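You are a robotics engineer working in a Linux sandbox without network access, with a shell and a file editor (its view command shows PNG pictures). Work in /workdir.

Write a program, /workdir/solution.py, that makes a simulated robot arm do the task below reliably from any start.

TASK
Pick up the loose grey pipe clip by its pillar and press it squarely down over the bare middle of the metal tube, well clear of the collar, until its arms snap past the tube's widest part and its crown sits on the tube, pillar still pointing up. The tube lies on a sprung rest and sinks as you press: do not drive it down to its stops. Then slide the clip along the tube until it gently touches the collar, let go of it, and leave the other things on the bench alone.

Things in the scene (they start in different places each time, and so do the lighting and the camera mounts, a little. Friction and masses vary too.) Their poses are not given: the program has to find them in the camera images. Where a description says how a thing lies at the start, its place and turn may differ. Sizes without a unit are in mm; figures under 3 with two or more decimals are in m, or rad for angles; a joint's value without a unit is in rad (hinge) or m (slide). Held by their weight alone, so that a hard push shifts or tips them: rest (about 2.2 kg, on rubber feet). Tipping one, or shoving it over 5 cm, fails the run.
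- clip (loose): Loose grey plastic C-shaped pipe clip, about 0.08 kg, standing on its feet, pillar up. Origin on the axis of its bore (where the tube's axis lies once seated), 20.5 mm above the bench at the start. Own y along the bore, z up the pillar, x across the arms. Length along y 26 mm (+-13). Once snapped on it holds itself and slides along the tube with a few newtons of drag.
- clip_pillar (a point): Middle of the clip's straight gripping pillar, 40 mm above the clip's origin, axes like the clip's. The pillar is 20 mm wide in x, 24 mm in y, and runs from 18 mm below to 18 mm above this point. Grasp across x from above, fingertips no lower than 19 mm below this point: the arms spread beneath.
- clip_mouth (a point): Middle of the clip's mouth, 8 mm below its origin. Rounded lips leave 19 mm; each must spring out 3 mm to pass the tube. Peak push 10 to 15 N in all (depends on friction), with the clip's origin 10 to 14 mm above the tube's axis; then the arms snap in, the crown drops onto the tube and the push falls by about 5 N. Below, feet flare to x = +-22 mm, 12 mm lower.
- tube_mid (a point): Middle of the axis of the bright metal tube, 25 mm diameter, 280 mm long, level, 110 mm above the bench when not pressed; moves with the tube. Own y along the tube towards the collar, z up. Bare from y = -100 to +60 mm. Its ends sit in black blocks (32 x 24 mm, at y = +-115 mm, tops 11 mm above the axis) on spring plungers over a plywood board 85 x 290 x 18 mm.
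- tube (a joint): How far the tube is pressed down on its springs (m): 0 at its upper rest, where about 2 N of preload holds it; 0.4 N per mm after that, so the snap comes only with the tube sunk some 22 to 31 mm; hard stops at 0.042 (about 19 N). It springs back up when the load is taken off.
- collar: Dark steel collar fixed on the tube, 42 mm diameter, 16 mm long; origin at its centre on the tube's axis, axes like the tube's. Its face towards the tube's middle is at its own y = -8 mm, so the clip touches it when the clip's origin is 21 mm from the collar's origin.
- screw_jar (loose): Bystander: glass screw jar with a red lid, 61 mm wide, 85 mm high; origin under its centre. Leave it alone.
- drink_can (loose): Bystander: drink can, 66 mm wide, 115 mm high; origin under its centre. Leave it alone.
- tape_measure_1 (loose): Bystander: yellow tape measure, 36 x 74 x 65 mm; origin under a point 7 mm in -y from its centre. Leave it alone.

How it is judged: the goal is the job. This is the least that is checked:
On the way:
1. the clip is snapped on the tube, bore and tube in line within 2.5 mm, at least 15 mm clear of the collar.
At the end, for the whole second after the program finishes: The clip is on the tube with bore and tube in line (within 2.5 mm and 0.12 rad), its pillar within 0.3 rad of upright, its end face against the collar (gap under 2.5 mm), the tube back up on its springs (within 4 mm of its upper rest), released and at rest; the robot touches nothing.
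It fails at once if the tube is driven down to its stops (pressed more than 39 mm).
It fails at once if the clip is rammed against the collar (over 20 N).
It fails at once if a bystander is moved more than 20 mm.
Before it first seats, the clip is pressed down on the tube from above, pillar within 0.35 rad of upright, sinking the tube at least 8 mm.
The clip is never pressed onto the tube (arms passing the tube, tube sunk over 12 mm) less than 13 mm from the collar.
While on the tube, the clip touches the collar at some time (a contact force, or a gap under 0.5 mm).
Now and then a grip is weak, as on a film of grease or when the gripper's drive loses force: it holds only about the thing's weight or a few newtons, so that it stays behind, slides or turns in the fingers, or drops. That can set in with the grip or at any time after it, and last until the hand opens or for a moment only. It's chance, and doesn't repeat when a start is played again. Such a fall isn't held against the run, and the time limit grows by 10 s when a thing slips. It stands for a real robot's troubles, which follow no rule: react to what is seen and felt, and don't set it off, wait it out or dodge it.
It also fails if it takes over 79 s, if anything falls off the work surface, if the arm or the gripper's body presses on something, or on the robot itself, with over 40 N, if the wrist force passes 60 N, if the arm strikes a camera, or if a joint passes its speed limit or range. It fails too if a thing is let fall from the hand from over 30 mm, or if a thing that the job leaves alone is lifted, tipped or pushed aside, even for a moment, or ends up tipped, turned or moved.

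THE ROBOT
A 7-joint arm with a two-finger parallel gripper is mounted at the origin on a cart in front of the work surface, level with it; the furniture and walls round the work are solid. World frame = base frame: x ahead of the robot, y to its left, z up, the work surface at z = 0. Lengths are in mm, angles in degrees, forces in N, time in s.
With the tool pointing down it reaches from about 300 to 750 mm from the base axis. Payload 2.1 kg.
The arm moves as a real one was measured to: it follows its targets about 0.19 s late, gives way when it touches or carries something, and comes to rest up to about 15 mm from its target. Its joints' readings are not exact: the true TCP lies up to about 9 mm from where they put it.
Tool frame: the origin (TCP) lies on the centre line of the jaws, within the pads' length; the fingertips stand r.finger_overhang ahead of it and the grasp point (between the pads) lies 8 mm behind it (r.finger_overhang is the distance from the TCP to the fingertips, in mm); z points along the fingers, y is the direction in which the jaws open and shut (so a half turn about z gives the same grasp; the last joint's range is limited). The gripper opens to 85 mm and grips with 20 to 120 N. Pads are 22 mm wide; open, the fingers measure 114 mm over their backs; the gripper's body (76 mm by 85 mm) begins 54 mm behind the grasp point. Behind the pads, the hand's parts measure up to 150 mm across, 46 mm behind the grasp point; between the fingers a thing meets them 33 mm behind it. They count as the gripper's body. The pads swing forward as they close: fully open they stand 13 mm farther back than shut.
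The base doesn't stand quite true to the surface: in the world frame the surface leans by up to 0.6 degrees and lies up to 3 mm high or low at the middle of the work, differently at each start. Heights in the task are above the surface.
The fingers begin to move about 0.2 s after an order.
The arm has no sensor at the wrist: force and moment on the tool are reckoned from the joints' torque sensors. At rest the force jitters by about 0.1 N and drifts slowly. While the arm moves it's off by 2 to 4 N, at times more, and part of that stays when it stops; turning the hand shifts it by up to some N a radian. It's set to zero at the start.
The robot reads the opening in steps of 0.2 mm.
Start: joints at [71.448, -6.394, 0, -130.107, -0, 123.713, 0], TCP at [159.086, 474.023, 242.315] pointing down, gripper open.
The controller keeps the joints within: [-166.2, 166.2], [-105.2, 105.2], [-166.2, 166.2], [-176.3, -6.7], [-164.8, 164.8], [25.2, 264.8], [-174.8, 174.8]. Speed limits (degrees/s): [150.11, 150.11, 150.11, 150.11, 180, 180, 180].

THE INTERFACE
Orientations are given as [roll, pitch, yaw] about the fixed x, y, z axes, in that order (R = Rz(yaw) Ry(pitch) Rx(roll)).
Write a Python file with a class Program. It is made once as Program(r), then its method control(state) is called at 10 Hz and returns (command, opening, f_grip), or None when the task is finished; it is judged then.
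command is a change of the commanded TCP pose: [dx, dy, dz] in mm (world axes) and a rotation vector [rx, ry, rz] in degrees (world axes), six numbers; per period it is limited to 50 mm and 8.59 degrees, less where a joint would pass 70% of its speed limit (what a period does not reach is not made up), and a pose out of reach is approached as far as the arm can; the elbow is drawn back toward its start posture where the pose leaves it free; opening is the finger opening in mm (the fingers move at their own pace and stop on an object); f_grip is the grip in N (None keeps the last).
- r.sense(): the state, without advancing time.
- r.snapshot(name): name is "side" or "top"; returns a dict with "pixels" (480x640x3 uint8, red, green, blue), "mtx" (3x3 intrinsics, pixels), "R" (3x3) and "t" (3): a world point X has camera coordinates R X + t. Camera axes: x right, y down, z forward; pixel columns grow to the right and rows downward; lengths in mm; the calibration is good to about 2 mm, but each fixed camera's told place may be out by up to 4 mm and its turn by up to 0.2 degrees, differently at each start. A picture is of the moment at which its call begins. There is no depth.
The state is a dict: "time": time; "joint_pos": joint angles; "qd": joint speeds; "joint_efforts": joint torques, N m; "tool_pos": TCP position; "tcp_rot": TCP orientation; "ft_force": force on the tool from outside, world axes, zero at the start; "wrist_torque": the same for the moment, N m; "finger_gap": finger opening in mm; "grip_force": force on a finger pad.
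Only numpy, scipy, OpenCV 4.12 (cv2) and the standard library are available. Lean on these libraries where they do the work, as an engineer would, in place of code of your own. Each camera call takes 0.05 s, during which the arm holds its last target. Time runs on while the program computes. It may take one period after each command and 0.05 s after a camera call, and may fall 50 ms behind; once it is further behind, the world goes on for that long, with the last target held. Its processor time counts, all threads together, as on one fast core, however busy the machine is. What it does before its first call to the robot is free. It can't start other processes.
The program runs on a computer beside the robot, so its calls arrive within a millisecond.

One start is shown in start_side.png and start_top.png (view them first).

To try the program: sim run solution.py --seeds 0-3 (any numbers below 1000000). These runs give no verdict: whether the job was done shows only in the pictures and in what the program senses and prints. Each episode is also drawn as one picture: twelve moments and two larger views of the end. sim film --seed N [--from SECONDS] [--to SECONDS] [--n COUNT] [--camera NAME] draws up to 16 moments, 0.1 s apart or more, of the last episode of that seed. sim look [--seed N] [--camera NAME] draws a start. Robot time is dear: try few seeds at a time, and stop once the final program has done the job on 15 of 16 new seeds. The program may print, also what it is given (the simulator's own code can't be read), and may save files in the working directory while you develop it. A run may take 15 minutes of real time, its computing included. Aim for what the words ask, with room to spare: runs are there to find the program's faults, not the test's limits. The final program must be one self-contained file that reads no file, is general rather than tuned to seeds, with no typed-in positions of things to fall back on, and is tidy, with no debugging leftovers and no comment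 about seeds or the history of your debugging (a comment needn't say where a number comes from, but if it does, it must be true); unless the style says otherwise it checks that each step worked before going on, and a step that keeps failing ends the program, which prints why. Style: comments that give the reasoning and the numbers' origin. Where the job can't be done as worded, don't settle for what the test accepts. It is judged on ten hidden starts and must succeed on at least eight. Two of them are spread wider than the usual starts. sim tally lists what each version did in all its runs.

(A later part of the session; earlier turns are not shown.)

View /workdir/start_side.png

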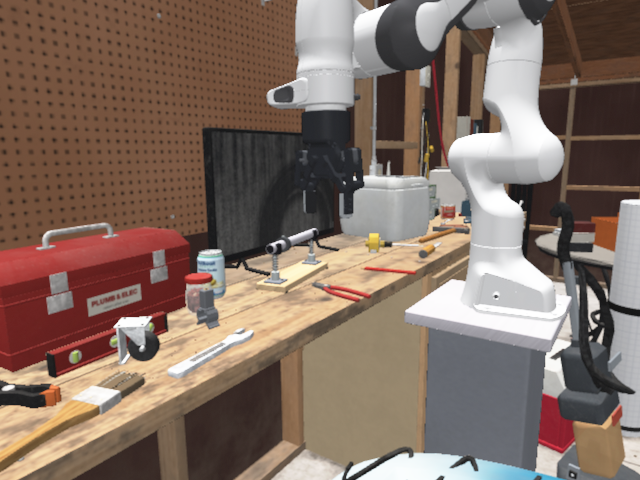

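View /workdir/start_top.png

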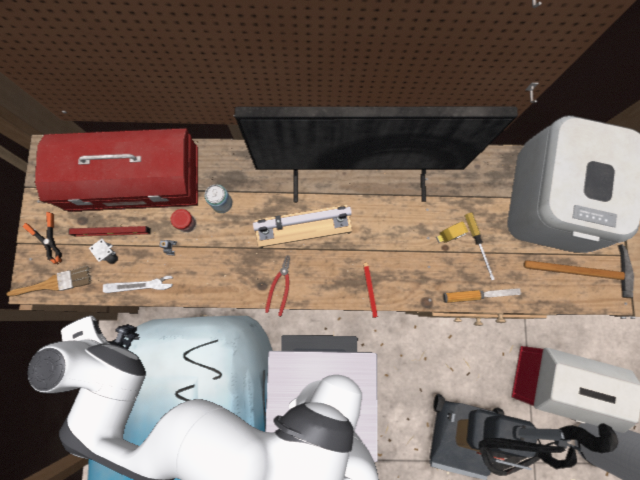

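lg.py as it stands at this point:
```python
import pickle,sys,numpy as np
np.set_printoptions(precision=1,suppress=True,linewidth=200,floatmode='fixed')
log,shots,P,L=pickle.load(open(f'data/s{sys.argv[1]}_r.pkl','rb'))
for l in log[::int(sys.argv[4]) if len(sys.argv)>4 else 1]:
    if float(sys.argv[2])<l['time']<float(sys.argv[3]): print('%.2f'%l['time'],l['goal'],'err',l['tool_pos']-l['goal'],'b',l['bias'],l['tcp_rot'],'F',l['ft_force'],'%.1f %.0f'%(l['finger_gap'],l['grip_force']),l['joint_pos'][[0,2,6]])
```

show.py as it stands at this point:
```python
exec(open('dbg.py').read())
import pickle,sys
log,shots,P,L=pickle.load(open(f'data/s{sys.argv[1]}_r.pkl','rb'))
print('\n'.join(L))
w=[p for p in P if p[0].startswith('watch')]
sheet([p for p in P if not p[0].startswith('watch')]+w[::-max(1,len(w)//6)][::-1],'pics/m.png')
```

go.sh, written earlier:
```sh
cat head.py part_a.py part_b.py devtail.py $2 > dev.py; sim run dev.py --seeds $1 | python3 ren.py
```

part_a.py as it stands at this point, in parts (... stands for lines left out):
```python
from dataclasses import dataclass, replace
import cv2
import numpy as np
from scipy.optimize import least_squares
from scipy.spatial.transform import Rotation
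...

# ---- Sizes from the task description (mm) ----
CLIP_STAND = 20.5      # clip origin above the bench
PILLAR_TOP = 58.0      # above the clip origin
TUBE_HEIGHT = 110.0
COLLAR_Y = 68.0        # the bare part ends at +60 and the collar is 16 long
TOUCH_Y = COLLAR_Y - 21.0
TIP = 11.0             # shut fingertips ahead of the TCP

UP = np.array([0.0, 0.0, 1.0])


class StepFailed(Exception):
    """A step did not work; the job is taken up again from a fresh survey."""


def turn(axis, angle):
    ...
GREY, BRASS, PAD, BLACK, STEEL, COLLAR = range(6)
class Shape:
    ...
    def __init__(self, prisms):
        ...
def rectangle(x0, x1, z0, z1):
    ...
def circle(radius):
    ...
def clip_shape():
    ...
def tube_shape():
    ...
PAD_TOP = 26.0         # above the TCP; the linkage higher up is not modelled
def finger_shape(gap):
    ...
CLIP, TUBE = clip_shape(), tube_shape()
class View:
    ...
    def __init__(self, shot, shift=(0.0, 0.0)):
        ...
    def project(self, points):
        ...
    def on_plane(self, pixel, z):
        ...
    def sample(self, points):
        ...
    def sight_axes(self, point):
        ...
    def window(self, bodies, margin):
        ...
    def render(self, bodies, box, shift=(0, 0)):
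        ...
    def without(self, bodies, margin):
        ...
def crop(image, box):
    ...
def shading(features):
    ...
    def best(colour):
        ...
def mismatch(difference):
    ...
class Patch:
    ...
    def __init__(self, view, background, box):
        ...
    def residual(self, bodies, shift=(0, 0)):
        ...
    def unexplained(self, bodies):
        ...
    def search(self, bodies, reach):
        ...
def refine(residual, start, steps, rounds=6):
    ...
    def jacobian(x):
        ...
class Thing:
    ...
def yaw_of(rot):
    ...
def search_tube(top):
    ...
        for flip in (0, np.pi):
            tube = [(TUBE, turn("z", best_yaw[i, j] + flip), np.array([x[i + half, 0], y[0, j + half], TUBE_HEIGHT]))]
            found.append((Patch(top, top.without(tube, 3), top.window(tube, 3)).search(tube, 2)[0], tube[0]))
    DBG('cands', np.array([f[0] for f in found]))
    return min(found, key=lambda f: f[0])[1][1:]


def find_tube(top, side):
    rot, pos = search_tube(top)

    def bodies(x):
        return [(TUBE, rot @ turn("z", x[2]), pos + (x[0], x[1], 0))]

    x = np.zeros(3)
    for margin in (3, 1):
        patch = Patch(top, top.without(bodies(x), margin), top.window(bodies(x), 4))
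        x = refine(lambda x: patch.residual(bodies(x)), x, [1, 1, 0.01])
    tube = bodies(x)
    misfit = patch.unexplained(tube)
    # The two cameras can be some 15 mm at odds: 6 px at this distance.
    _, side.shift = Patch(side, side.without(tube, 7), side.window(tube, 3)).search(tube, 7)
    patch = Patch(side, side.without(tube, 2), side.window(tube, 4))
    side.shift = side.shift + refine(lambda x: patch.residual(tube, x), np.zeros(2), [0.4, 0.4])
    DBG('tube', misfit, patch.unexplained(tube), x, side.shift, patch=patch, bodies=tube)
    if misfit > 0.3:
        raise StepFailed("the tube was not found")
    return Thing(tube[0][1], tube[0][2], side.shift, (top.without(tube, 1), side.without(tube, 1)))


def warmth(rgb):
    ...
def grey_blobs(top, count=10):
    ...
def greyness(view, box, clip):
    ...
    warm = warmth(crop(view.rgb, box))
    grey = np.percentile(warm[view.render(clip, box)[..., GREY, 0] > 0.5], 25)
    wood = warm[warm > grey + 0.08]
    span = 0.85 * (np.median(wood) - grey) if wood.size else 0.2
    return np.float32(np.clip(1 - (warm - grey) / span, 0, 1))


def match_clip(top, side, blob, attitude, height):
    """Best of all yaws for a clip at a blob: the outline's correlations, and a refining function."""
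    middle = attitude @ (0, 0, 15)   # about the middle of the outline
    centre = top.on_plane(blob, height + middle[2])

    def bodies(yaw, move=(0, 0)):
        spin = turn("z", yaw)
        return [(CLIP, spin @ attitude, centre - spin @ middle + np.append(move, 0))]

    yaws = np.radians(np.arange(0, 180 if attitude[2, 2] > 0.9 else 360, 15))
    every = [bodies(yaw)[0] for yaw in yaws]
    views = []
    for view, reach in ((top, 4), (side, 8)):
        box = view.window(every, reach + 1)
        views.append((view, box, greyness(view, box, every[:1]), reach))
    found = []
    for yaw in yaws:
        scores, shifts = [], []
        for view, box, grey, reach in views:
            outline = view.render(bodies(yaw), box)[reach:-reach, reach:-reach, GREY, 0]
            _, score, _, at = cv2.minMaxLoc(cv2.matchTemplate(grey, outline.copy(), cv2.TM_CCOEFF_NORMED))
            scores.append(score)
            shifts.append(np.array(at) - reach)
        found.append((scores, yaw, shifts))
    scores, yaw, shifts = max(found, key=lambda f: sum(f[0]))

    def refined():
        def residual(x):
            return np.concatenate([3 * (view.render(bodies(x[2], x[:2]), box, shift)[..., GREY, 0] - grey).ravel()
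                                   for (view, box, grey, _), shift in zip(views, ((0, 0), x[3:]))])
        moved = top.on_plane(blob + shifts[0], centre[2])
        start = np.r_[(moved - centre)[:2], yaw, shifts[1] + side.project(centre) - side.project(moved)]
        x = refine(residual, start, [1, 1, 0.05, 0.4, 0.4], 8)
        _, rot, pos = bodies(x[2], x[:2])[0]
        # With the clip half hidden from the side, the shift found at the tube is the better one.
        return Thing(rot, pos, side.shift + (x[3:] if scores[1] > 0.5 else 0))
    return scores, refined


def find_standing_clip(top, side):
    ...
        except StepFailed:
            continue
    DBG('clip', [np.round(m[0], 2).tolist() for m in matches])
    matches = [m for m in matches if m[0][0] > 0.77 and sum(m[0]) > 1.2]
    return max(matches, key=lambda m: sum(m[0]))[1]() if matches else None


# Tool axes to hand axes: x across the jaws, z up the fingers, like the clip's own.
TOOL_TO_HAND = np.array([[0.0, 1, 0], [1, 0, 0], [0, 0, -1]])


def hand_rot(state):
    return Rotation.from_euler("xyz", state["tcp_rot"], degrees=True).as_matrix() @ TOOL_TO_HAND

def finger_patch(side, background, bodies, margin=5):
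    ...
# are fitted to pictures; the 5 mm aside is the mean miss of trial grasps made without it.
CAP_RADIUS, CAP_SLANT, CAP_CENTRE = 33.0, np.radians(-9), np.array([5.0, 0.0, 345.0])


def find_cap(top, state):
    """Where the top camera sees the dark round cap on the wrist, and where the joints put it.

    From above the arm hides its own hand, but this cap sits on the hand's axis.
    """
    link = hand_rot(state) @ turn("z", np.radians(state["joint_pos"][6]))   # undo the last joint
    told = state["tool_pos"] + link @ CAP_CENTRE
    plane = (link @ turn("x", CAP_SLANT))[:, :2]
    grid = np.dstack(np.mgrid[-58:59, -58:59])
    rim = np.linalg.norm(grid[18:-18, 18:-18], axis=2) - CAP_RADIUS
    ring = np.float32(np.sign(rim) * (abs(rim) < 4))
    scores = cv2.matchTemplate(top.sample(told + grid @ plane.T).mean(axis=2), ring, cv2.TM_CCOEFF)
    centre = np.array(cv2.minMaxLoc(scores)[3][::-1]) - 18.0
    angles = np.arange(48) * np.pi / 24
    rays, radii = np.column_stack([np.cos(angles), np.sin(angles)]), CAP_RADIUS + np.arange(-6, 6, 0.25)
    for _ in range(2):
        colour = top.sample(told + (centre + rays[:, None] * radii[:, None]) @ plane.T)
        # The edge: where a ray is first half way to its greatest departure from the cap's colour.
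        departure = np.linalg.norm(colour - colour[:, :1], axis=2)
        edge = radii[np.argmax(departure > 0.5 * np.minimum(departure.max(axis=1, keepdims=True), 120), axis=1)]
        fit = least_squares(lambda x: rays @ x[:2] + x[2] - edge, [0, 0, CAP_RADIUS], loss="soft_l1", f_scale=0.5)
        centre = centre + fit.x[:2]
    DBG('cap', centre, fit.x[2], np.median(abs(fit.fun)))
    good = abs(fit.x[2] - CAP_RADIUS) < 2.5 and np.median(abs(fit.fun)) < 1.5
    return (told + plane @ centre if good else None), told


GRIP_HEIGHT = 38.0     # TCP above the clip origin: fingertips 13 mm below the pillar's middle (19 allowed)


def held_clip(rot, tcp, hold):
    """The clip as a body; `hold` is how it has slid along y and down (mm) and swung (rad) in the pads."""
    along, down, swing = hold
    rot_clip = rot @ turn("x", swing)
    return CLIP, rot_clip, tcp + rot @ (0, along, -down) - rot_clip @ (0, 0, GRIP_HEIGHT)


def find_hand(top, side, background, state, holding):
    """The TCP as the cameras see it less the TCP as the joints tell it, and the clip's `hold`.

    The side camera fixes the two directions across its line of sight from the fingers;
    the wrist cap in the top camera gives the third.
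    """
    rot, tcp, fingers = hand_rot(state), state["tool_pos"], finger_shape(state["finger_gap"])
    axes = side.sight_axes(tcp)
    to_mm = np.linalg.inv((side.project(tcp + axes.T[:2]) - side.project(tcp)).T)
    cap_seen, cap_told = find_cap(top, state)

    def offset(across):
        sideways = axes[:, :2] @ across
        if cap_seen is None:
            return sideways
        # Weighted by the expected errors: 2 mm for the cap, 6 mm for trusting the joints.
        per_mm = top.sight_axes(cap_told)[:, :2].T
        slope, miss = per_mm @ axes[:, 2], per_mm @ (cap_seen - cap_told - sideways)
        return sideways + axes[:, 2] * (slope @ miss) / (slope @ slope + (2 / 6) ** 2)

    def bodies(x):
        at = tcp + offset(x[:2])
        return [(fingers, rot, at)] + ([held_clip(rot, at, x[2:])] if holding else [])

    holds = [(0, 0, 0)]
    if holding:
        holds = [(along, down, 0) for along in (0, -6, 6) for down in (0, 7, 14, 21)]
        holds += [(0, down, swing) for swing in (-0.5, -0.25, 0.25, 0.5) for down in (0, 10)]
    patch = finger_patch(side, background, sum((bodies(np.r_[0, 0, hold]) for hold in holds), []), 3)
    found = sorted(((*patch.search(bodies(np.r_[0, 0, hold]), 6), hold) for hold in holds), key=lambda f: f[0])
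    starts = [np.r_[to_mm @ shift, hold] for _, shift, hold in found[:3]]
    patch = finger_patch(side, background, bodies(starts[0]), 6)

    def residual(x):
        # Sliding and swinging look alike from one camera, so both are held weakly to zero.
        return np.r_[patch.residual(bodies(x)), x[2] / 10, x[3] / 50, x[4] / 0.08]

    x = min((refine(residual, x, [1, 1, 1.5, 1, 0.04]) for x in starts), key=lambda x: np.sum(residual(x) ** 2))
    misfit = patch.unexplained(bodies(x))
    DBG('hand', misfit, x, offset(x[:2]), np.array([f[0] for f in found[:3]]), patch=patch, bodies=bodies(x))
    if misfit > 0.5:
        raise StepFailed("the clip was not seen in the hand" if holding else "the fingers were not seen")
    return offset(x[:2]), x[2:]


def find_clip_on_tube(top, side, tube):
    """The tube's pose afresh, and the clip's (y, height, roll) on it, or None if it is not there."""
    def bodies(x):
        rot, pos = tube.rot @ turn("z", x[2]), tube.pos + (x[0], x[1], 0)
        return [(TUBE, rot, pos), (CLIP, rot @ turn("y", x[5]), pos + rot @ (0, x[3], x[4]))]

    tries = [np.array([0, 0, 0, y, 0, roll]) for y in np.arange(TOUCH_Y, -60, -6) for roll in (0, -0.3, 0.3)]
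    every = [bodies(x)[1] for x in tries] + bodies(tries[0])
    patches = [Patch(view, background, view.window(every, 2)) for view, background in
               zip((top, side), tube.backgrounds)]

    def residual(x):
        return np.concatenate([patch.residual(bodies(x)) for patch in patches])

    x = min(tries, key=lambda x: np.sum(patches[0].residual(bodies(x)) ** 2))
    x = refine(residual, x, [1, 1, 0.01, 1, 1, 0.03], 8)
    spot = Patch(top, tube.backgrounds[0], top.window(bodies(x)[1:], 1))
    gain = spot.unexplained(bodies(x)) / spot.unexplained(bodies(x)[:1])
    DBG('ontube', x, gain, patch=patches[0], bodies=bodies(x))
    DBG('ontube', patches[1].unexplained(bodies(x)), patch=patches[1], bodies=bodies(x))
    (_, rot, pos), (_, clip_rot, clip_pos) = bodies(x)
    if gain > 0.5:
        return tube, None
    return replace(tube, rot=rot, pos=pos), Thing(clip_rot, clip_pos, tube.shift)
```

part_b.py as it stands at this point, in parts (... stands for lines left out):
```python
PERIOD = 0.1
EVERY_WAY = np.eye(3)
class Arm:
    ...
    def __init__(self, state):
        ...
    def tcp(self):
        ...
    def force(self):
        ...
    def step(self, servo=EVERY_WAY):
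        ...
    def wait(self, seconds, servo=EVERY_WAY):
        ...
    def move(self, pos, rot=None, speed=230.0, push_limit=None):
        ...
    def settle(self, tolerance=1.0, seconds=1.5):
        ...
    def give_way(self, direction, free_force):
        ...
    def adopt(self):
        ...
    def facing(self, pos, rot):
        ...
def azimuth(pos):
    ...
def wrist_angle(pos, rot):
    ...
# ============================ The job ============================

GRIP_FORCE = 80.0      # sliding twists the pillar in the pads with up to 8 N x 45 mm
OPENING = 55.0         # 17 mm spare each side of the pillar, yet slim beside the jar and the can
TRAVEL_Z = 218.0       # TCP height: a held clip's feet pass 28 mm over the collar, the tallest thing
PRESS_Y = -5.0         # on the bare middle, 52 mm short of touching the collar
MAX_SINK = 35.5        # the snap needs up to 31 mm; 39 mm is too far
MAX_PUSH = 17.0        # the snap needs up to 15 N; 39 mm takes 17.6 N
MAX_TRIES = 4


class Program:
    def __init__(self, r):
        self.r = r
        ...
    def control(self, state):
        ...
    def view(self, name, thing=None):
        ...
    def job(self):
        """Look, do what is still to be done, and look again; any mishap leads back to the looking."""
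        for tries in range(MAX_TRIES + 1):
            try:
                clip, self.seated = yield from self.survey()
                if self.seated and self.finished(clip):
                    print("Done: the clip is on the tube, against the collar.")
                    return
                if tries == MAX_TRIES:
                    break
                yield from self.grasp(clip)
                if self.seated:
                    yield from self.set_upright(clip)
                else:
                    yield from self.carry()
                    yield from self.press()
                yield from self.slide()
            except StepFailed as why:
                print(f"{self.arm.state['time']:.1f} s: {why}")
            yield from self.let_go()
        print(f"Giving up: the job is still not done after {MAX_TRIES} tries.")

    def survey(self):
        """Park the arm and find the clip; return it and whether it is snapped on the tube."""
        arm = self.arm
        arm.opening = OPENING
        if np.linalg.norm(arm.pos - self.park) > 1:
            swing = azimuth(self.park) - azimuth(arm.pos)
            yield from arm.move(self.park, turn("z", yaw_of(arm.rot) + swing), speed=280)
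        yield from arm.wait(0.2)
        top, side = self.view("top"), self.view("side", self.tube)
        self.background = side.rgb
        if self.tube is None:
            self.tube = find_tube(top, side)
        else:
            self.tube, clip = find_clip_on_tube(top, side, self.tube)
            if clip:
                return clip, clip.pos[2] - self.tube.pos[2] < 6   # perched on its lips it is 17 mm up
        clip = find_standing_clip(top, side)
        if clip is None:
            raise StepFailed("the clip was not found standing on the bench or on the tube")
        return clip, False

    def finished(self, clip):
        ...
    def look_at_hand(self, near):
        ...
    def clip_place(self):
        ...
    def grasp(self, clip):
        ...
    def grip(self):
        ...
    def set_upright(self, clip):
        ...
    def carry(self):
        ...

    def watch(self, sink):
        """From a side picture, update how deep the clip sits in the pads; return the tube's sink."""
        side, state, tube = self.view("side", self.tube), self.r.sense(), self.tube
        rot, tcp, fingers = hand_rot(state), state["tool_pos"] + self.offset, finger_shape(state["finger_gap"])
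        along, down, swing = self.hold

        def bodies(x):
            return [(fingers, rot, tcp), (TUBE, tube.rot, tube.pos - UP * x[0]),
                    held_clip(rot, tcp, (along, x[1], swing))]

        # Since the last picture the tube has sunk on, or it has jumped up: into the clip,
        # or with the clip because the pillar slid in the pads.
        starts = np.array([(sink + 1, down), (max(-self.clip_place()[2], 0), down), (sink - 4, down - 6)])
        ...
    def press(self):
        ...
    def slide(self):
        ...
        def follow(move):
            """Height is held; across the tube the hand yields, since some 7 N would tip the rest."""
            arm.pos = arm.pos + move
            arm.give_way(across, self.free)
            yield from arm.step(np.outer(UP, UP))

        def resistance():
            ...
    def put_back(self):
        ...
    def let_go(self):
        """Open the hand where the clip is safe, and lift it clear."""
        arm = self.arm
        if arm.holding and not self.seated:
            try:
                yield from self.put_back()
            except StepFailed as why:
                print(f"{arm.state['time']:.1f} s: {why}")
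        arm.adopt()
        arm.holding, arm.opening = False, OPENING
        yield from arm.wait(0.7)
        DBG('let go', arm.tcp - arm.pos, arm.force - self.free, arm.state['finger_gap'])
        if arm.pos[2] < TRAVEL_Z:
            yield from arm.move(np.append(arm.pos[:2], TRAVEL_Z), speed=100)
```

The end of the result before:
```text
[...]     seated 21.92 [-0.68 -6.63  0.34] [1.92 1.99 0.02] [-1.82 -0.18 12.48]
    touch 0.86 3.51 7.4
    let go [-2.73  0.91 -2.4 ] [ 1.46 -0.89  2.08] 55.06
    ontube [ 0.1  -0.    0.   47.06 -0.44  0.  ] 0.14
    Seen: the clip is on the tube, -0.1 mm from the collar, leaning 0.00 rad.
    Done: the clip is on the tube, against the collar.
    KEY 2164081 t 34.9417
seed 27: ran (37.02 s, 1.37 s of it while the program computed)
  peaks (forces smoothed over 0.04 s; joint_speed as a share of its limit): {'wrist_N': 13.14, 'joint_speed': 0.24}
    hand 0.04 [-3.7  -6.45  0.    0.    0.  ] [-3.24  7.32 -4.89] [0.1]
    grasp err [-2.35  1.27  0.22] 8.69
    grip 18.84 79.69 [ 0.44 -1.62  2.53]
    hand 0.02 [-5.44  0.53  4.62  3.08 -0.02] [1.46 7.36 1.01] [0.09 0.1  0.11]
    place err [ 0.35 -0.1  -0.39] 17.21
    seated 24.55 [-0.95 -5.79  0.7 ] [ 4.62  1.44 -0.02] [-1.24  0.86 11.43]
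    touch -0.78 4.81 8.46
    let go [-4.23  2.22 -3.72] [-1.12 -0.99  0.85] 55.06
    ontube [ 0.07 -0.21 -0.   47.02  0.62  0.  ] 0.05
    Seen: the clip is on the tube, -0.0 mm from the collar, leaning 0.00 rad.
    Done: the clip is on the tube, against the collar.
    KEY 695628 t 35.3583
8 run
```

```bash
cd /workdir; python3 lg.py 26 7.7 9 | cut -c1-6,95-; sed -i 's/np.r_\[0, 0, hold\]), 6), hold)/np.r_[0, 0, hold]), 7), hold)/' part_a.py
cat > inj_a.py <<'E'
_cp=_P.clip_place; _n=[0]
def cp(self):
    p=_cp(self)
    if self.seated and p[1]>20 and not _n[0]: _n[0]=1; raise StepFailed('INJECTED slide')
    return p
_P.clip_place=cp
E
cat > inj_b.py <<'E'
_w=_P.watch; _n=[0]
def w(self,s):
    if s>15 and not _n[0]: _n[0]=1; raise StepFailed('INJECTED press')
    return _w(self,s)
_P.watch=w
E
cat > inj_d.py <<'E'
_c=Program.control; _n=[0]
def c(self,st):
    o=_c(self,st)
    if o and self.arm.holding and _n[0]<4 and (_n[0] or COND(st,self)):
        _n[0]+=1; return o[0],30,o[2]
    return o
Program.control=c
E
(cat inj_d.py; echo "COND=lambda st,s: st['tool_pos'][2]>66") > inj_d1.py
(cat inj_d.py; echo "COND=lambda st,s: st['tool_pos'][2]>205") > inj_d2.py
F="grep -v -e drawn -e '    cap' -e printed -e 'ontube 0' -e '    tube'"
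sh go.sh 30 inj_a.py | eval $F;  sh go.sh 31 inj_b.py | eval $F; sh go.sh 32 inj_d1.py | eval $F; sh go.sh 33 inj_d2.py | eval $F; ls -t pics | head -4
```

```text
7.72 [.1] 55.1 0 [ 38.3  -3.6 -28.8]
7.82 [  0.0] 55.1 0 [ 38.2  -3.6 -28.7]
7.92 [.2] 55.1 0 [ 38.1  -3.5 -28.7]
8.02 [.7] 55.1 0 [ 38.0  -3.4 -28.6]
8.12 [.8] 41.8 0 [ 37.9  -3.3 -28.6]
8.22 [.7] 26.7 0 [ 37.8  -3.2 -28.5]
8.32 [ 18.8 79 [ 37.7  -3.1 -28.5]
8.42 [.1] 18.8 79 [ 37.7  -3.1 -28.4]
8.52 [.5] 18.8 79 [ 37.6  -3.0 -28.4]
8.62 [ -0.7] 19.5 38 [ 37.5  -2.9 -28.4]
8.72 [ -0.5] 19.5 37 [ 37.4  -2.9 -28.4]
8.82 [ -0.4] 19.5 37 [ 37.4  -2.8 -28.3]
8.92 [ -1.1] 32.7 0 [ 37.3  -2.7 -28.3]
seed 30: ran (48.7 s, 1.55 s of it while the program computed)
  peaks (forces smoothed over 0.04 s; joint_speed as a share of its limit): {'wrist_N': 11.96, 'joint_speed': 0.32}
    hand 0.1 [6.02 1.45 0.   0.   0.  ] [-9.42  0.63  3.14] [0.16]
    grasp err [ 1.85  1.18 -0.57] 8.96
    grip 18.84 78.44 [-0.31 -0.63  0.78]
    hand 0.02 [ 3.35  5.44 -0.87  2.64  0.06] [-7.65  4.46  6.21] [0.06 0.1  0.11]
    place err [ 0.52 -0.1  -1.06] 16.38
    seated 21.73 [-0.43 -5.32  1.42] [-0.87  1.89  0.06] [-1.63 -0.27 10.92]
    25.6 s: INJECTED slide
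    let go [-0.92  7.56 -0.13] [0.1  0.08 1.46] 55.06
    ontube [ 0.02  0.24 -0.   23.47  1.35 -0.  ] 0.05
    hand 0.04 [4.47 2.48 0.   0.   0.  ] [-8.25  3.23  3.33] [0.16]
    grasp err [ 1.22  0.32 -1.2 ] 37.33
    grip 18.84 79.29 [ 0.71 -0.95  1.27]
    touch -0.88 3.94 7.25
    let go [ 0.14  0.23 -3.19] [ 0.36  0.44 -0.57] 55.06
    ontube [ 0.   -0.11 -0.   47.2   0.77  0.01] 0.03
    KEY 1549836 t 47.0333
1 run
seed 31: ran (58.74 s, 1.89 s of it while the program computed)
  peaks (forces smoothed over 0.04 s; joint_speed as a share of its limit): {'wrist_N': 11.23, 'joint_speed': 0.31}
    hand 0.02 [-3.53 -2.22  0.    0.    0.  ] [-1.08  6.7  -1.04] [0.06]
    grasp err [ 0.45  0.49 -0.12] 6.85
    grip 18.84 78.69 [ 0.75 -0.11  1.94]
    hand 0.02 [-6.2   1.1   1.46  2.23  0.01] [1.96 7.94 1.55] [0.08 0.09 0.11]
    place err [0.45 0.32 0.05] 13.92
    17.3 s: INJECTED press
    let go [ 0.21 -0.33 -2.42] [ 0.58 -1.15  1.56] 55.06
    ontube [ 0.1   0.06  0.   73.71  0.6  -0.23] 0.93
    hand 0.02 [-2.49 -1.56  0.    0.    0.  ] [-1.62  5.72 -0.46] [0.03]
    grasp err [-0.04 -0.53 -0.48] 33.35
    grip 18.84 78.77 [ 0.84  0.42 -0.71]
    hand 0.02 [-5.65  1.48  2.76  2.02  0.03] [1.82 7.17 1.88] [0.07 0.08 0.12]
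    place err [ 0.42  0.27 -0.07] 40.69
    seated 19.68 [ 0.5  -5.33  0.44] [2.76 0.83 0.03] [-0.32 -0.4  10.  ]
    touch 0.03 4.35 8.02
    let go [-3.27  1.17 -3.  ] [-0.12 -1.57  0.91] 55.06
    ontube [ 0.08  0.02  0.   46.38  0.53  0.  ] 0.05
    KEY 1067417 t 57.1417
1 run
seed 32: ran (21.57 s, 2.08 s of it while the program computed)
  peaks (forces smoothed over 0.04 s; joint_speed as a share of its limit): {'wrist_N': 1.74, 'joint_speed': 0.19}
    hand 0.02 [-3.57 -3.42  0.    0.    0.  ] [-3.88 10.88 -0.81] [0.05]
    grasp err [ 0.03  0.22 -1.04] 8.59
    grip 18.84 78.53 [ 0.14 -0.09 -0.16]
    10.7 s: the clip slipped out of the fingers
    let go [-5.14 -3.41  1.39] [0.95 0.96 0.36] 55.06
    ontube [ 0.08 -0.14  0.   -6.21  5.62 -0.38] 4.46
    let go [ 1.81  3.16 -1.74] [ 1.39  0.11 -1.02] 55.06
    ontube [  0.06  -0.15   0.   -54.29   2.81  -0.37] 23.56
    let go [-0.73 -0.07  0.06] [ 2.51  0.41 -0.24] 55.06
    ontube [  0.06  -0.16   0.   -54.05   2.86  -0.37] 30.58
    let go [-0.02 -0.26 -0.17] [ 2.63 -0.27 -0.07] 55.06
    ontube [  0.06  -0.16   0.   -54.3    2.85  -0.38] 31.11
    let go [ 0.13  0.45 -0.19] [ 1.61  0.1  -0.  ] 55.06
    Giving up: the job is still not done after 4 tries.
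    KEY 1836077 t 20.275
1 run
seed 33: ran (23.3 s, 2.7 s of it while the program computed)
  peaks (forces smoothed over 0.04 s; joint_speed as a share of its limit): {'wrist_N': 4.14, 'joint_speed': 0.33}
    hand 0.06 [ 2.22 -0.04  0.    0.    0.  ] [-6.28  3.38  1.68] [0.08]
    grasp err [ 1.41  0.82 -0.28] 8.81
    grip 18.84 78.68 [-0.25  0.04  0.99]
    11.8 s: the clip slipped out of the fingers
    let go [-7.96  9.63  1.7 ] [-0.43  2.25  0.56] 55.06
    ontube [  0.    -0.02   0.   -54.5    6.74  -0.33] 13.04
    let go [-0.62  0.3   0.04] [-0.61  1.39  1.3 ] 55.06
    ontube [ -0.    -0.03   0.   -54.53   5.41  -0.31] 18.91
    let go [ 0.01 -0.38  0.47] [-0.01  0.89 -0.11] 55.06
    ontube [ -0.01  -0.02   0.   -54.56   5.39  -0.31] 20.35
    let go [-0.07 -0.    0.22] [-0.18  0.31 -0.86] 55.06
    ontube [ -0.01  -0.02   0.   -54.58   6.57  -0.33] 21.22
    let go [-0.03  0.    0.14] [-0.1   0.15 -0.61] 55.06
    Giving up: the job is still not done after 4 tries.
    KEY 3702924 t 22.0
1 run
film_41_33.png
film_40_32.png
film_39_31.png
film_38_30.png
```

```bash
cd /workdir; cat > t8.py <<'E'
import pickle,cv2,numpy as np,sys
ims=[]
for s in sys.argv[1:]:
    log,shots,P,L=pickle.load(open(f'data/s{s}_r.pkl','rb'))
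    print([l for l in L if l.startswith('clip')][-1])
    ims.append(np.hstack([cv2.resize(shots[-2][1]['pixels'][170:320,120:340,::-1],None,fx=4,fy=4,interpolation=cv2.INTER_CUBIC),cv2.resize(shots[-1][1]['pixels'][220:370,130:350,::-1],None,fx=4,fy=4,interpolation=cv2.INTER_CUBIC)]))
cv2.imwrite('pics/m.png',np.vstack(ims))
E
python3 t8.py 32 33; sim tally
```

View /workdir/pics/m.png

```text
clip [[0.58, 0.5], [0.57, 0.37], [0.54, 0.48], [0.79, 0.36], [0.53, 0.64], [0.43, 0.56], [0.67, 0.3], [0.64, 0.14], [0.57, 0.34], [0.36, 0.34]]
clip [[0.51, 0.56], [0.51, 0.51], [0.55, 0.43], [0.5, 0.59], [0.65, 0.47], [0.44, 0.53], [0.6, 0.19], [0.49, 0.47], [0.66, 0.5], [0.66, 0.2]]
version 1, grab.py: 2 runs, on seeds 0-1; peak wrist force 0 N, highest fall 0 mm, largest shift of a thing to be left alone 0 mm
version 2, grab.py: 16 runs, on seeds 0-15; peak wrist force 0 N, highest fall 0 mm, largest shift of a thing to be left alone 0 mm
version 3, ex1.py: 1 runs, on seeds 7; peak wrist force 12 N, highest fall 0 mm, largest shift of a thing to be left alone 0 mm
version 4, dev.py: 1 runs, on seeds 11; peak wrist force 12 N, highest fall 0 mm, largest shift of a thing to be left alone 0 mm
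version 5, dev.py: 6 runs, on seeds 0-5; peak wrist force 14 N, highest fall 0 mm, largest shift of a thing to be left alone 0 mm
version 6, dev.py: 3 runs, on seeds 7-8,12; peak wrist force 2 N, highest fall 0 mm, largest shift of a thing to be left alone 0 mm
version 7, dev.py: 8 runs, on seeds 20-27; peak wrist force 13 N, highest fall 0 mm, largest shift of a thing to be left alone 0 mm
version 8, dev.py: 1 runs, on seeds 30; peak wrist force 12 N, highest fall 0 mm, largest shift of a thing to be left alone 0 mm
version 9, dev.py: 1 runs, on seeds 31; peak wrist force 11 N, highest fall 0 mm, largest shift of a thing to be left alone 0 mm
version 10, dev.py: 1 runs, on seeds 32; peak wrist force 2 N, highest fall 38 mm, largest shift of a thing to be left alone 0 mm
version 11, dev.py: 1 runs, on seeds 33; peak wrist force 4 N, highest fall 106 mm, largest shift of a thing to be left alone 0 mm
The program as it stands hasn't run.
```

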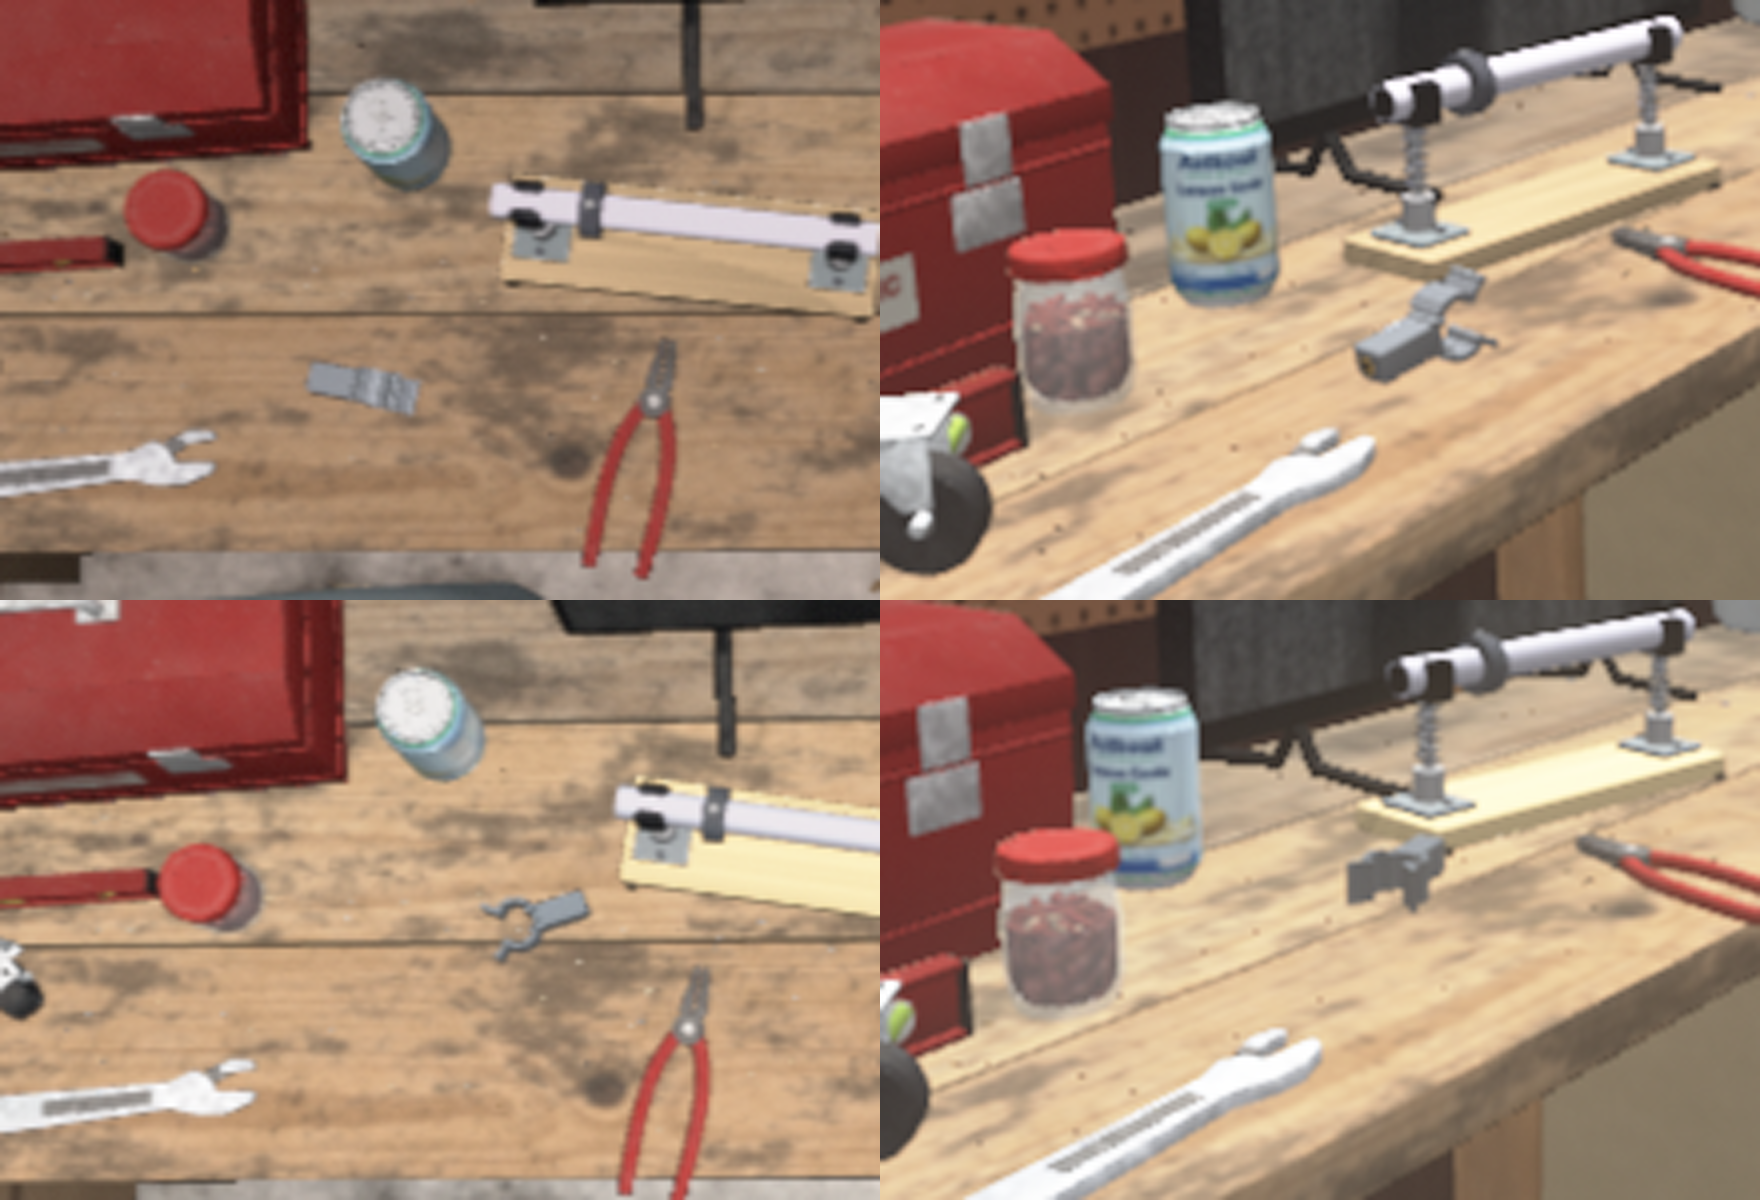

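```bash
cd /workdir; python3 - <<'E'
s=open('part_a.py').read()
a=s.index("def match_clip"); b=s.index("# Tool axes to hand axes")
s=s[:a]+'''def match_clip(top, side, blob):
    """Try a standing clip at a blob in every yaw.

    Returns the best outline's correlation in each picture, and a function that refines that pose.
    """
    centre = top.on_plane(blob, CLIP_STAND + 15)   # about the middle of the outline

    def bodies(yaw, move=(0, 0)):
        return [(CLIP, turn("z", yaw), np.append(centre[:2] + move, CLIP_STAND))]

    yaws = np.radians(np.arange(0, 180, 15))   # a half turn leaves the clip the same
    every = [bodies(yaw)[0] for yaw in yaws]
    views = []
    for view, reach in ((top, 4), (side, 8)):
        box = view.window(every, reach + 1)
        views.append((view, box, greyness(view, box, every[:1]), reach))
    found = []
    for yaw in yaws:
        scores, shifts = [], []
        for view, box, grey, reach in views:
            outline = view.render(bodies(yaw), box)[reach:-reach, reach:-reach, GREY, 0]
            _, score, _, at = cv2.minMaxLoc(cv2.matchTemplate(grey, outline.copy(), cv2.TM_CCOEFF_NORMED))
            scores.append(score)
            shifts.append(np.array(at) - reach)
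        found.append((scores, yaw, shifts))
    scores, yaw, shifts = max(found, key=lambda f: sum(f[0]))

    def residual(x):
        clip = bodies(x[2], x[:2])
        return np.concatenate([3 * (view.render(clip, box, shift)[..., GREY, 0] - grey).ravel()
                               for (view, box, grey, _), shift in zip(views, ((0, 0), x[3:]))])

    def refined():
        moved = top.on_plane(blob + shifts[0], centre[2])
        start = np.r_[(moved - centre)[:2], yaw, shifts[1] + side.project(centre) - side.project(moved)]
        x = refine(residual, start, [1, 1, 0.05, 0.4, 0.4], 8)
        _, rot, pos = bodies(x[2], x[:2])[0]
        # With the clip half hidden from the side, the shift found at the tube is the better one.
        return Thing(rot, pos, side.shift + (x[3:] if scores[1] > 0.5 else 0))
    return scores, refined


def find_standing_clip(top, side):
    """The clip standing on the bench, or None."""
    matches = []
    for blob in grey_blobs(top):
        try:
            matches.append(match_clip(top, side, blob))
        except StepFailed:
            continue
    DBG('clip', [np.round(m[0], 2).tolist() for m in matches])
    # Measured from above: about 0.9 for the standing clip, 0.8 at most for tools or a fallen clip.
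    matches = [m for m in matches if m[0][0] > 0.85 or (m[0][0] > 0.75 and m[0][1] > 0.6)]
    return max(matches, key=lambda m: sum(m[0]))[1]() if matches else None


'''+s[b:]
s=s.replace("TIP = 11.0             # shut fingertips ahead of the TCP","TIP = 11.0             # shut fingertips ahead of the TCP (r.finger_overhang)")
s=s.replace("    if misfit > 0.3:\n","    if misfit > 0.3:   # the real tube measures under 0.05\n")
s=s.replace("    if misfit > 0.5:\n","    if misfit > 0.5:   # good fits measure 0.1 or less\n")
s=s.replace("    if gain > 0.5:\n","    if gain > 0.5:   # measured: about 0.1 with the clip there, 0.9 or more without\n")
s=s.replace('''"""The tube's pose afresh, and the clip's (y, height, roll) on it, or None if it is not there."""
''','''"""The tube's pose afresh, and the clip on it, or None if it is not there."""
''').replace('''    def bodies(x):
        rot, pos = tube.rot @ turn("z", x[2])''','''    def bodies(x):   # the rest's move in x, y and yaw; the clip's y, height and roll on the tube
        rot, pos = tube.rot @ turn("z", x[2])''')
s=s.replace('''def find_tube(top, side):
''','''def find_tube(top, side):
    """Fit the tube in the top picture, then set the side view's shift to agree with it."""
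''')
s=s.replace("    From above the arm hides its own hand, but this cap sits on the hand's axis.\n","    From above the arm hides its own hand, but this cap sits on the hand's axis.\n    The first is None if no disc of the right size is there.\n")
s=s.replace("    # The two cameras can be some 15 mm at odds: 6 px at this distance.","    # The two cameras' stated errors can add up to some 18 mm: 6 px at this distance.")
s=s.replace("    holds = [(0, 0, 0)]\n","    # The fit has false minima, so it starts from the best three of a spread of holds.\n    holds = [(0, 0, 0)]\n")
s=s.replace("GRIP_HEIGHT = 38.0     # TCP above the clip origin: fingertips 13 mm below the pillar's middle (19 allowed)\n\n\n","")
s=s.replace("\nUP = np.array","\nGRIP_HEIGHT = 38.0     # TCP above the clip origin: tips 13 mm below the pillar's middle (19 allowed)\nUP = np.array")
open('part_a.py','w').write(s)
s=open('part_b.py').read()
s=s.replace("MAX_PUSH = 17.0        # the snap needs up to 15 N; 39 mm takes 17.6 N","MAX_PUSH = 18.0        # backs up the camera: the snap needs up to 15 N, and the reading runs 1 to 2 N high")
s=s.replace("across the tube the hand yields, since some 7 N would tip the rest.","sideways the hand yields, as 8 N would tip the rest (22 N x 42 / 110).")
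s=s.replace('''raise StepFailed("the clip was not found standing on the bench or on the tube")''','''raise StepFailed("the clip is neither standing on the bench nor on the tube; it may have fallen over")''')
s=s.replace('''        for tries in range(MAX_TRIES + 1):
            try:''','''        for tries in range(MAX_TRIES + 1):
            trouble = "the clip is not upright against the collar"
            try:''').replace('''            except StepFailed as why:
                print(f"{self.arm.state['time']:.1f} s: {why}")
            yield from self.let_go()
        print(f"Giving up: the job is still not done after {MAX_TRIES} tries.")''','''            except StepFailed as why:
                trouble = str(why)
                print(f"{self.arm.state['time']:.1f} s: {trouble}")
            yield from self.let_go()
        print(f"Giving up after {MAX_TRIES} tries: {trouble}.")''')
open('part_b.py','w').write(s)
open('head.py','w').write('''"""Snap a pipe clip on a sprung tube and slide it up to the collar.

Cameras and joints are each out by several mm, more than the job allows, so all is measured
relatively: clip, tube and hand are found in the same pictures by fitting rendered shape models.
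The force reading drifts by a few N, so the press is judged by the side camera, which sees both
the tube's sink and the snap; only the collar is found by touch.

Every step is checked. After a mishap the arm lets go safely, parks, looks at where the clip is,
and goes on from there. A clip that has fallen over is not stood up again: the program stops.

Units: mm, N, s and rad, except where the robot's interface has degrees.
"""
from collections import deque
''')
E
cat > inj_e.py <<'E'
_c=Program.control; _n=[0]
def c(self,st):
    o=_c(self,st)
    if o and _n[0]==0 and self.arm.holding and st['time']>15 and st['ft_force'][2]-self.free[2]>5: _n[0]=1; print('LOOSE',st['time'])
    if o and _n[0]==1:
        if o[1]>30: _n[0]=2
        else: return o[0],20.6,o[2]
    return o
Program.control=c
E
cat > inj_f.py <<'E'
_c=Program.control; _n=[0]
def c(self,st):
    o=_c(self,st)
    if o and _n[0]==0 and self.arm.holding:
        if st['tool_pos'][2]>100: _n[0]=1
        return (o[0] if st['finger_gap']>20 or _n[0] else o[0]),21,o[2]
    return o
Program.control=c
E
sh go.sh 34 inj_e.py | grep -v -e '    cap' -e printed; sh go.sh 35 inj_f.py | grep -v -e '    cap' -e printed; python3 show.py 34 | grep watch | tail -22
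```

```text
seed 34: ran (54.01 s, 2.51 s of it while the program computed)
  peaks (forces smoothed over 0.04 s; joint_speed as a share of its limit): {'wrist_N': 11.48, 'joint_speed': 0.41}
    tube 0.04 0.03 [-1.2  -2.67  0.02] [-0.59  0.98]
    hand 0.1 [2.55 1.78 0.   0.   0.  ] [-5.61  2.22  3.12] [0.14]
    grasp err [ 1.76  0.67 -0.4 ] 9.62
    grip 18.84 78.81 [0.16 0.13 1.5 ]
    hand 0.03 [3.14 5.32 1.89 1.76 0.01] [-6.31  3.24  6.14] [0.09 0.14 0.16]
    place err [ 0.79 -0.54 -0.23] 15.84
    LOOSE 18.3083
    seated 20.25 [-1.22 -5.08  2.3 ] [ 1.89 -6.85  0.01] [-1.75 -0.6  10.58]
    touch -6.39 1.95 5.26
    let go [ 0.06 -0.11  0.03] [ 0.15 -0.4   1.03] 55.06
    ontube [ 0.05  0.09 -0.   -7.1   1.76 -0.  ] 0.05
    ontube 0.03
    Seen: the clip is on the tube, 54.1 mm from the collar, leaning 0.00 rad.
    hand 0.05 [3.09 5.25 0.   0.   0.  ] [-6.28  3.26  6.18] [0.1]
    grasp err [ 1.06  0.25 -0.74] 41.47
    grip 18.84 79.22 [-0.8  -0.33 -0.14]
    touch -1.55 3.88 7.26
    let go [-0.41  0.48 -3.18] [-0.64  0.   -0.81] 55.06
    ontube [ 0.05  0.    0.   47.04  0.06  0.  ] 0.04
    ontube 0.02
    Seen: the clip is on the tube, -0.0 mm from the collar, leaning 0.00 rad.
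    Done: the clip is on the tube, against the collar.
    KEY 2717267 t 52.1667
seed 34 drawn, picture: /workdir/pics/film_42_34.png
1 run
seed 35: ran (46.32 s, 2.52 s of it while the program computed)
  peaks (forces smoothed over 0.04 s; joint_speed as a share of its limit): {'wrist_N': 11.72, 'joint_speed': 0.32}
    tube 0.03 0.05 [-1.86  1.51 -0.01] [-0.08  0.86]
    hand 0.03 [ 2.68 -2.31  0.    0.    0.  ] [-6.29  3.92 -0.52] [0.08]
    grasp err [ 0.42  0.43 -1.19] 8.83
    grip 18.84 78.59 [-0.14  0.04  0.37]
    10.7 s: the clip slipped out of the fingers
    let go [-4.64 -3.94 -1.7 ] [ 0.09 -0.98  1.44] 55.06
    ontube [ 0.08 -0.08 -0.   68.88 11.21 -0.19] 1.58
    ontube 0.04
    hand 0.04 [ 2.59 -2.43  0.    0.    0.  ] [-6.36  4.11 -0.59] [0.1]
    grasp err [ 0.52  0.41 -1.11] 20.37
    grip 18.84 78.56 [ 0.23  0.46 -1.22]
    hand 0.01 [-1.18  1.6  -0.68  0.25 -0.05] [-1.98  5.24  2.19] [0.07 0.08 0.09]
    place err [ 0.25 -0.03 -0.49] 28.3
    seated 19.96 [-0.01 -6.27  0.54] [-0.68 -0.83 -0.05] [-2.09  1.74 10.36]
    touch -0.01 1.96 5.78
    let go [-3.78  2.34 -3.12] [0.06 1.52 1.06] 55.06
    ontube [ 0.08 -0.16 -0.   47.04 -0.28 -0.01] 0.07
    ontube 0.03
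    Seen: the clip is on the tube, -0.0 mm from the collar, leaning 0.01 rad.
    Done: the clip is on the tube, against the collar.
    KEY 1355387 t 44.45
seed 35 drawn, picture: /workdir/pics/film_43_35.png
1 run
watch 18.66 [ 3.48 -5.05] 16.43 [-0.89 -0.54  5.41] 0.04
watch 18.81 [ 7.66 -4.87] 17.09 [-2.3  -0.27  6.83] 0.04
watch 18.96 [ 9.63 -4.32] 16.79 [-2.56 -0.24  7.3 ] 0.04
watch 19.18 [10.98 -4.4 ] 16.96 [-2.32 -0.56  7.34] 0.05
watch 19.33 [11.98 -4.4 ] 16.8 [-1.94 -0.17  7.89] 0.05
watch 19.48 [13.23 -4.74] 16.74 [-1.86 -0.13  7.84] 0.05
watch 19.68 [15.22 -4.27] 16.39 [-2.49 -1.18  8.59] 0.06
watch 19.9 [16.53 -4.18] 16.14 [-2.56 -1.05  8.56] 0.06
watch 20.05 [17.52 -4.19] 15.85 [-2.66 -0.81  9.44] 0.07
watch 20.2 [18.84 -4.2 ] 15.51 [-3.02 -1.52  9.72] 0.07
watch 20.35 [20.25 -4.49] 15.53 [-2.48 -1.95 10.69] 0.09
watch 20.5 [21.53 -3.83] 14.59 [-3.03 -1.43 11.16] 0.1
watch 20.65 [22.45 -4.01] 14.76 [-2.73 -1.18 11.39] 0.1
watch 20.8 [23.17 -4.12] 14.93 [-2.54 -1.45 12.44] 0.11
watch 20.95 [23.47 -3.37] 13.69 [-2.22 -1.19 12.38] 0.11
watch 21.1 [24.22 -3.6 ] 13.8 [-2.25 -1.38 12.84] 0.12
watch 21.25 [24.61 -3.66] 13.38 [-2.04 -1.68 12.75] 0.12
watch 21.4 [25.17 -3.4 ] 12.75 [-2.29 -1.51 12.91] 0.13
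watch 21.55 [24.67 -4.07] 11.62 [-1.52 -0.94 10.27] 0.12
watch 21.7 [15.78 -8.26] 2.15 [-1.03 -0.24  9.11] 0.06
watch 21.85 [19.66 -7.56] 2.5 [-1.57 -0.35 10.4 ] 0.07
watch 22.05 [20.25 -6.85] 2.3 [-1.76 -0.54 10.67] 0.07
```

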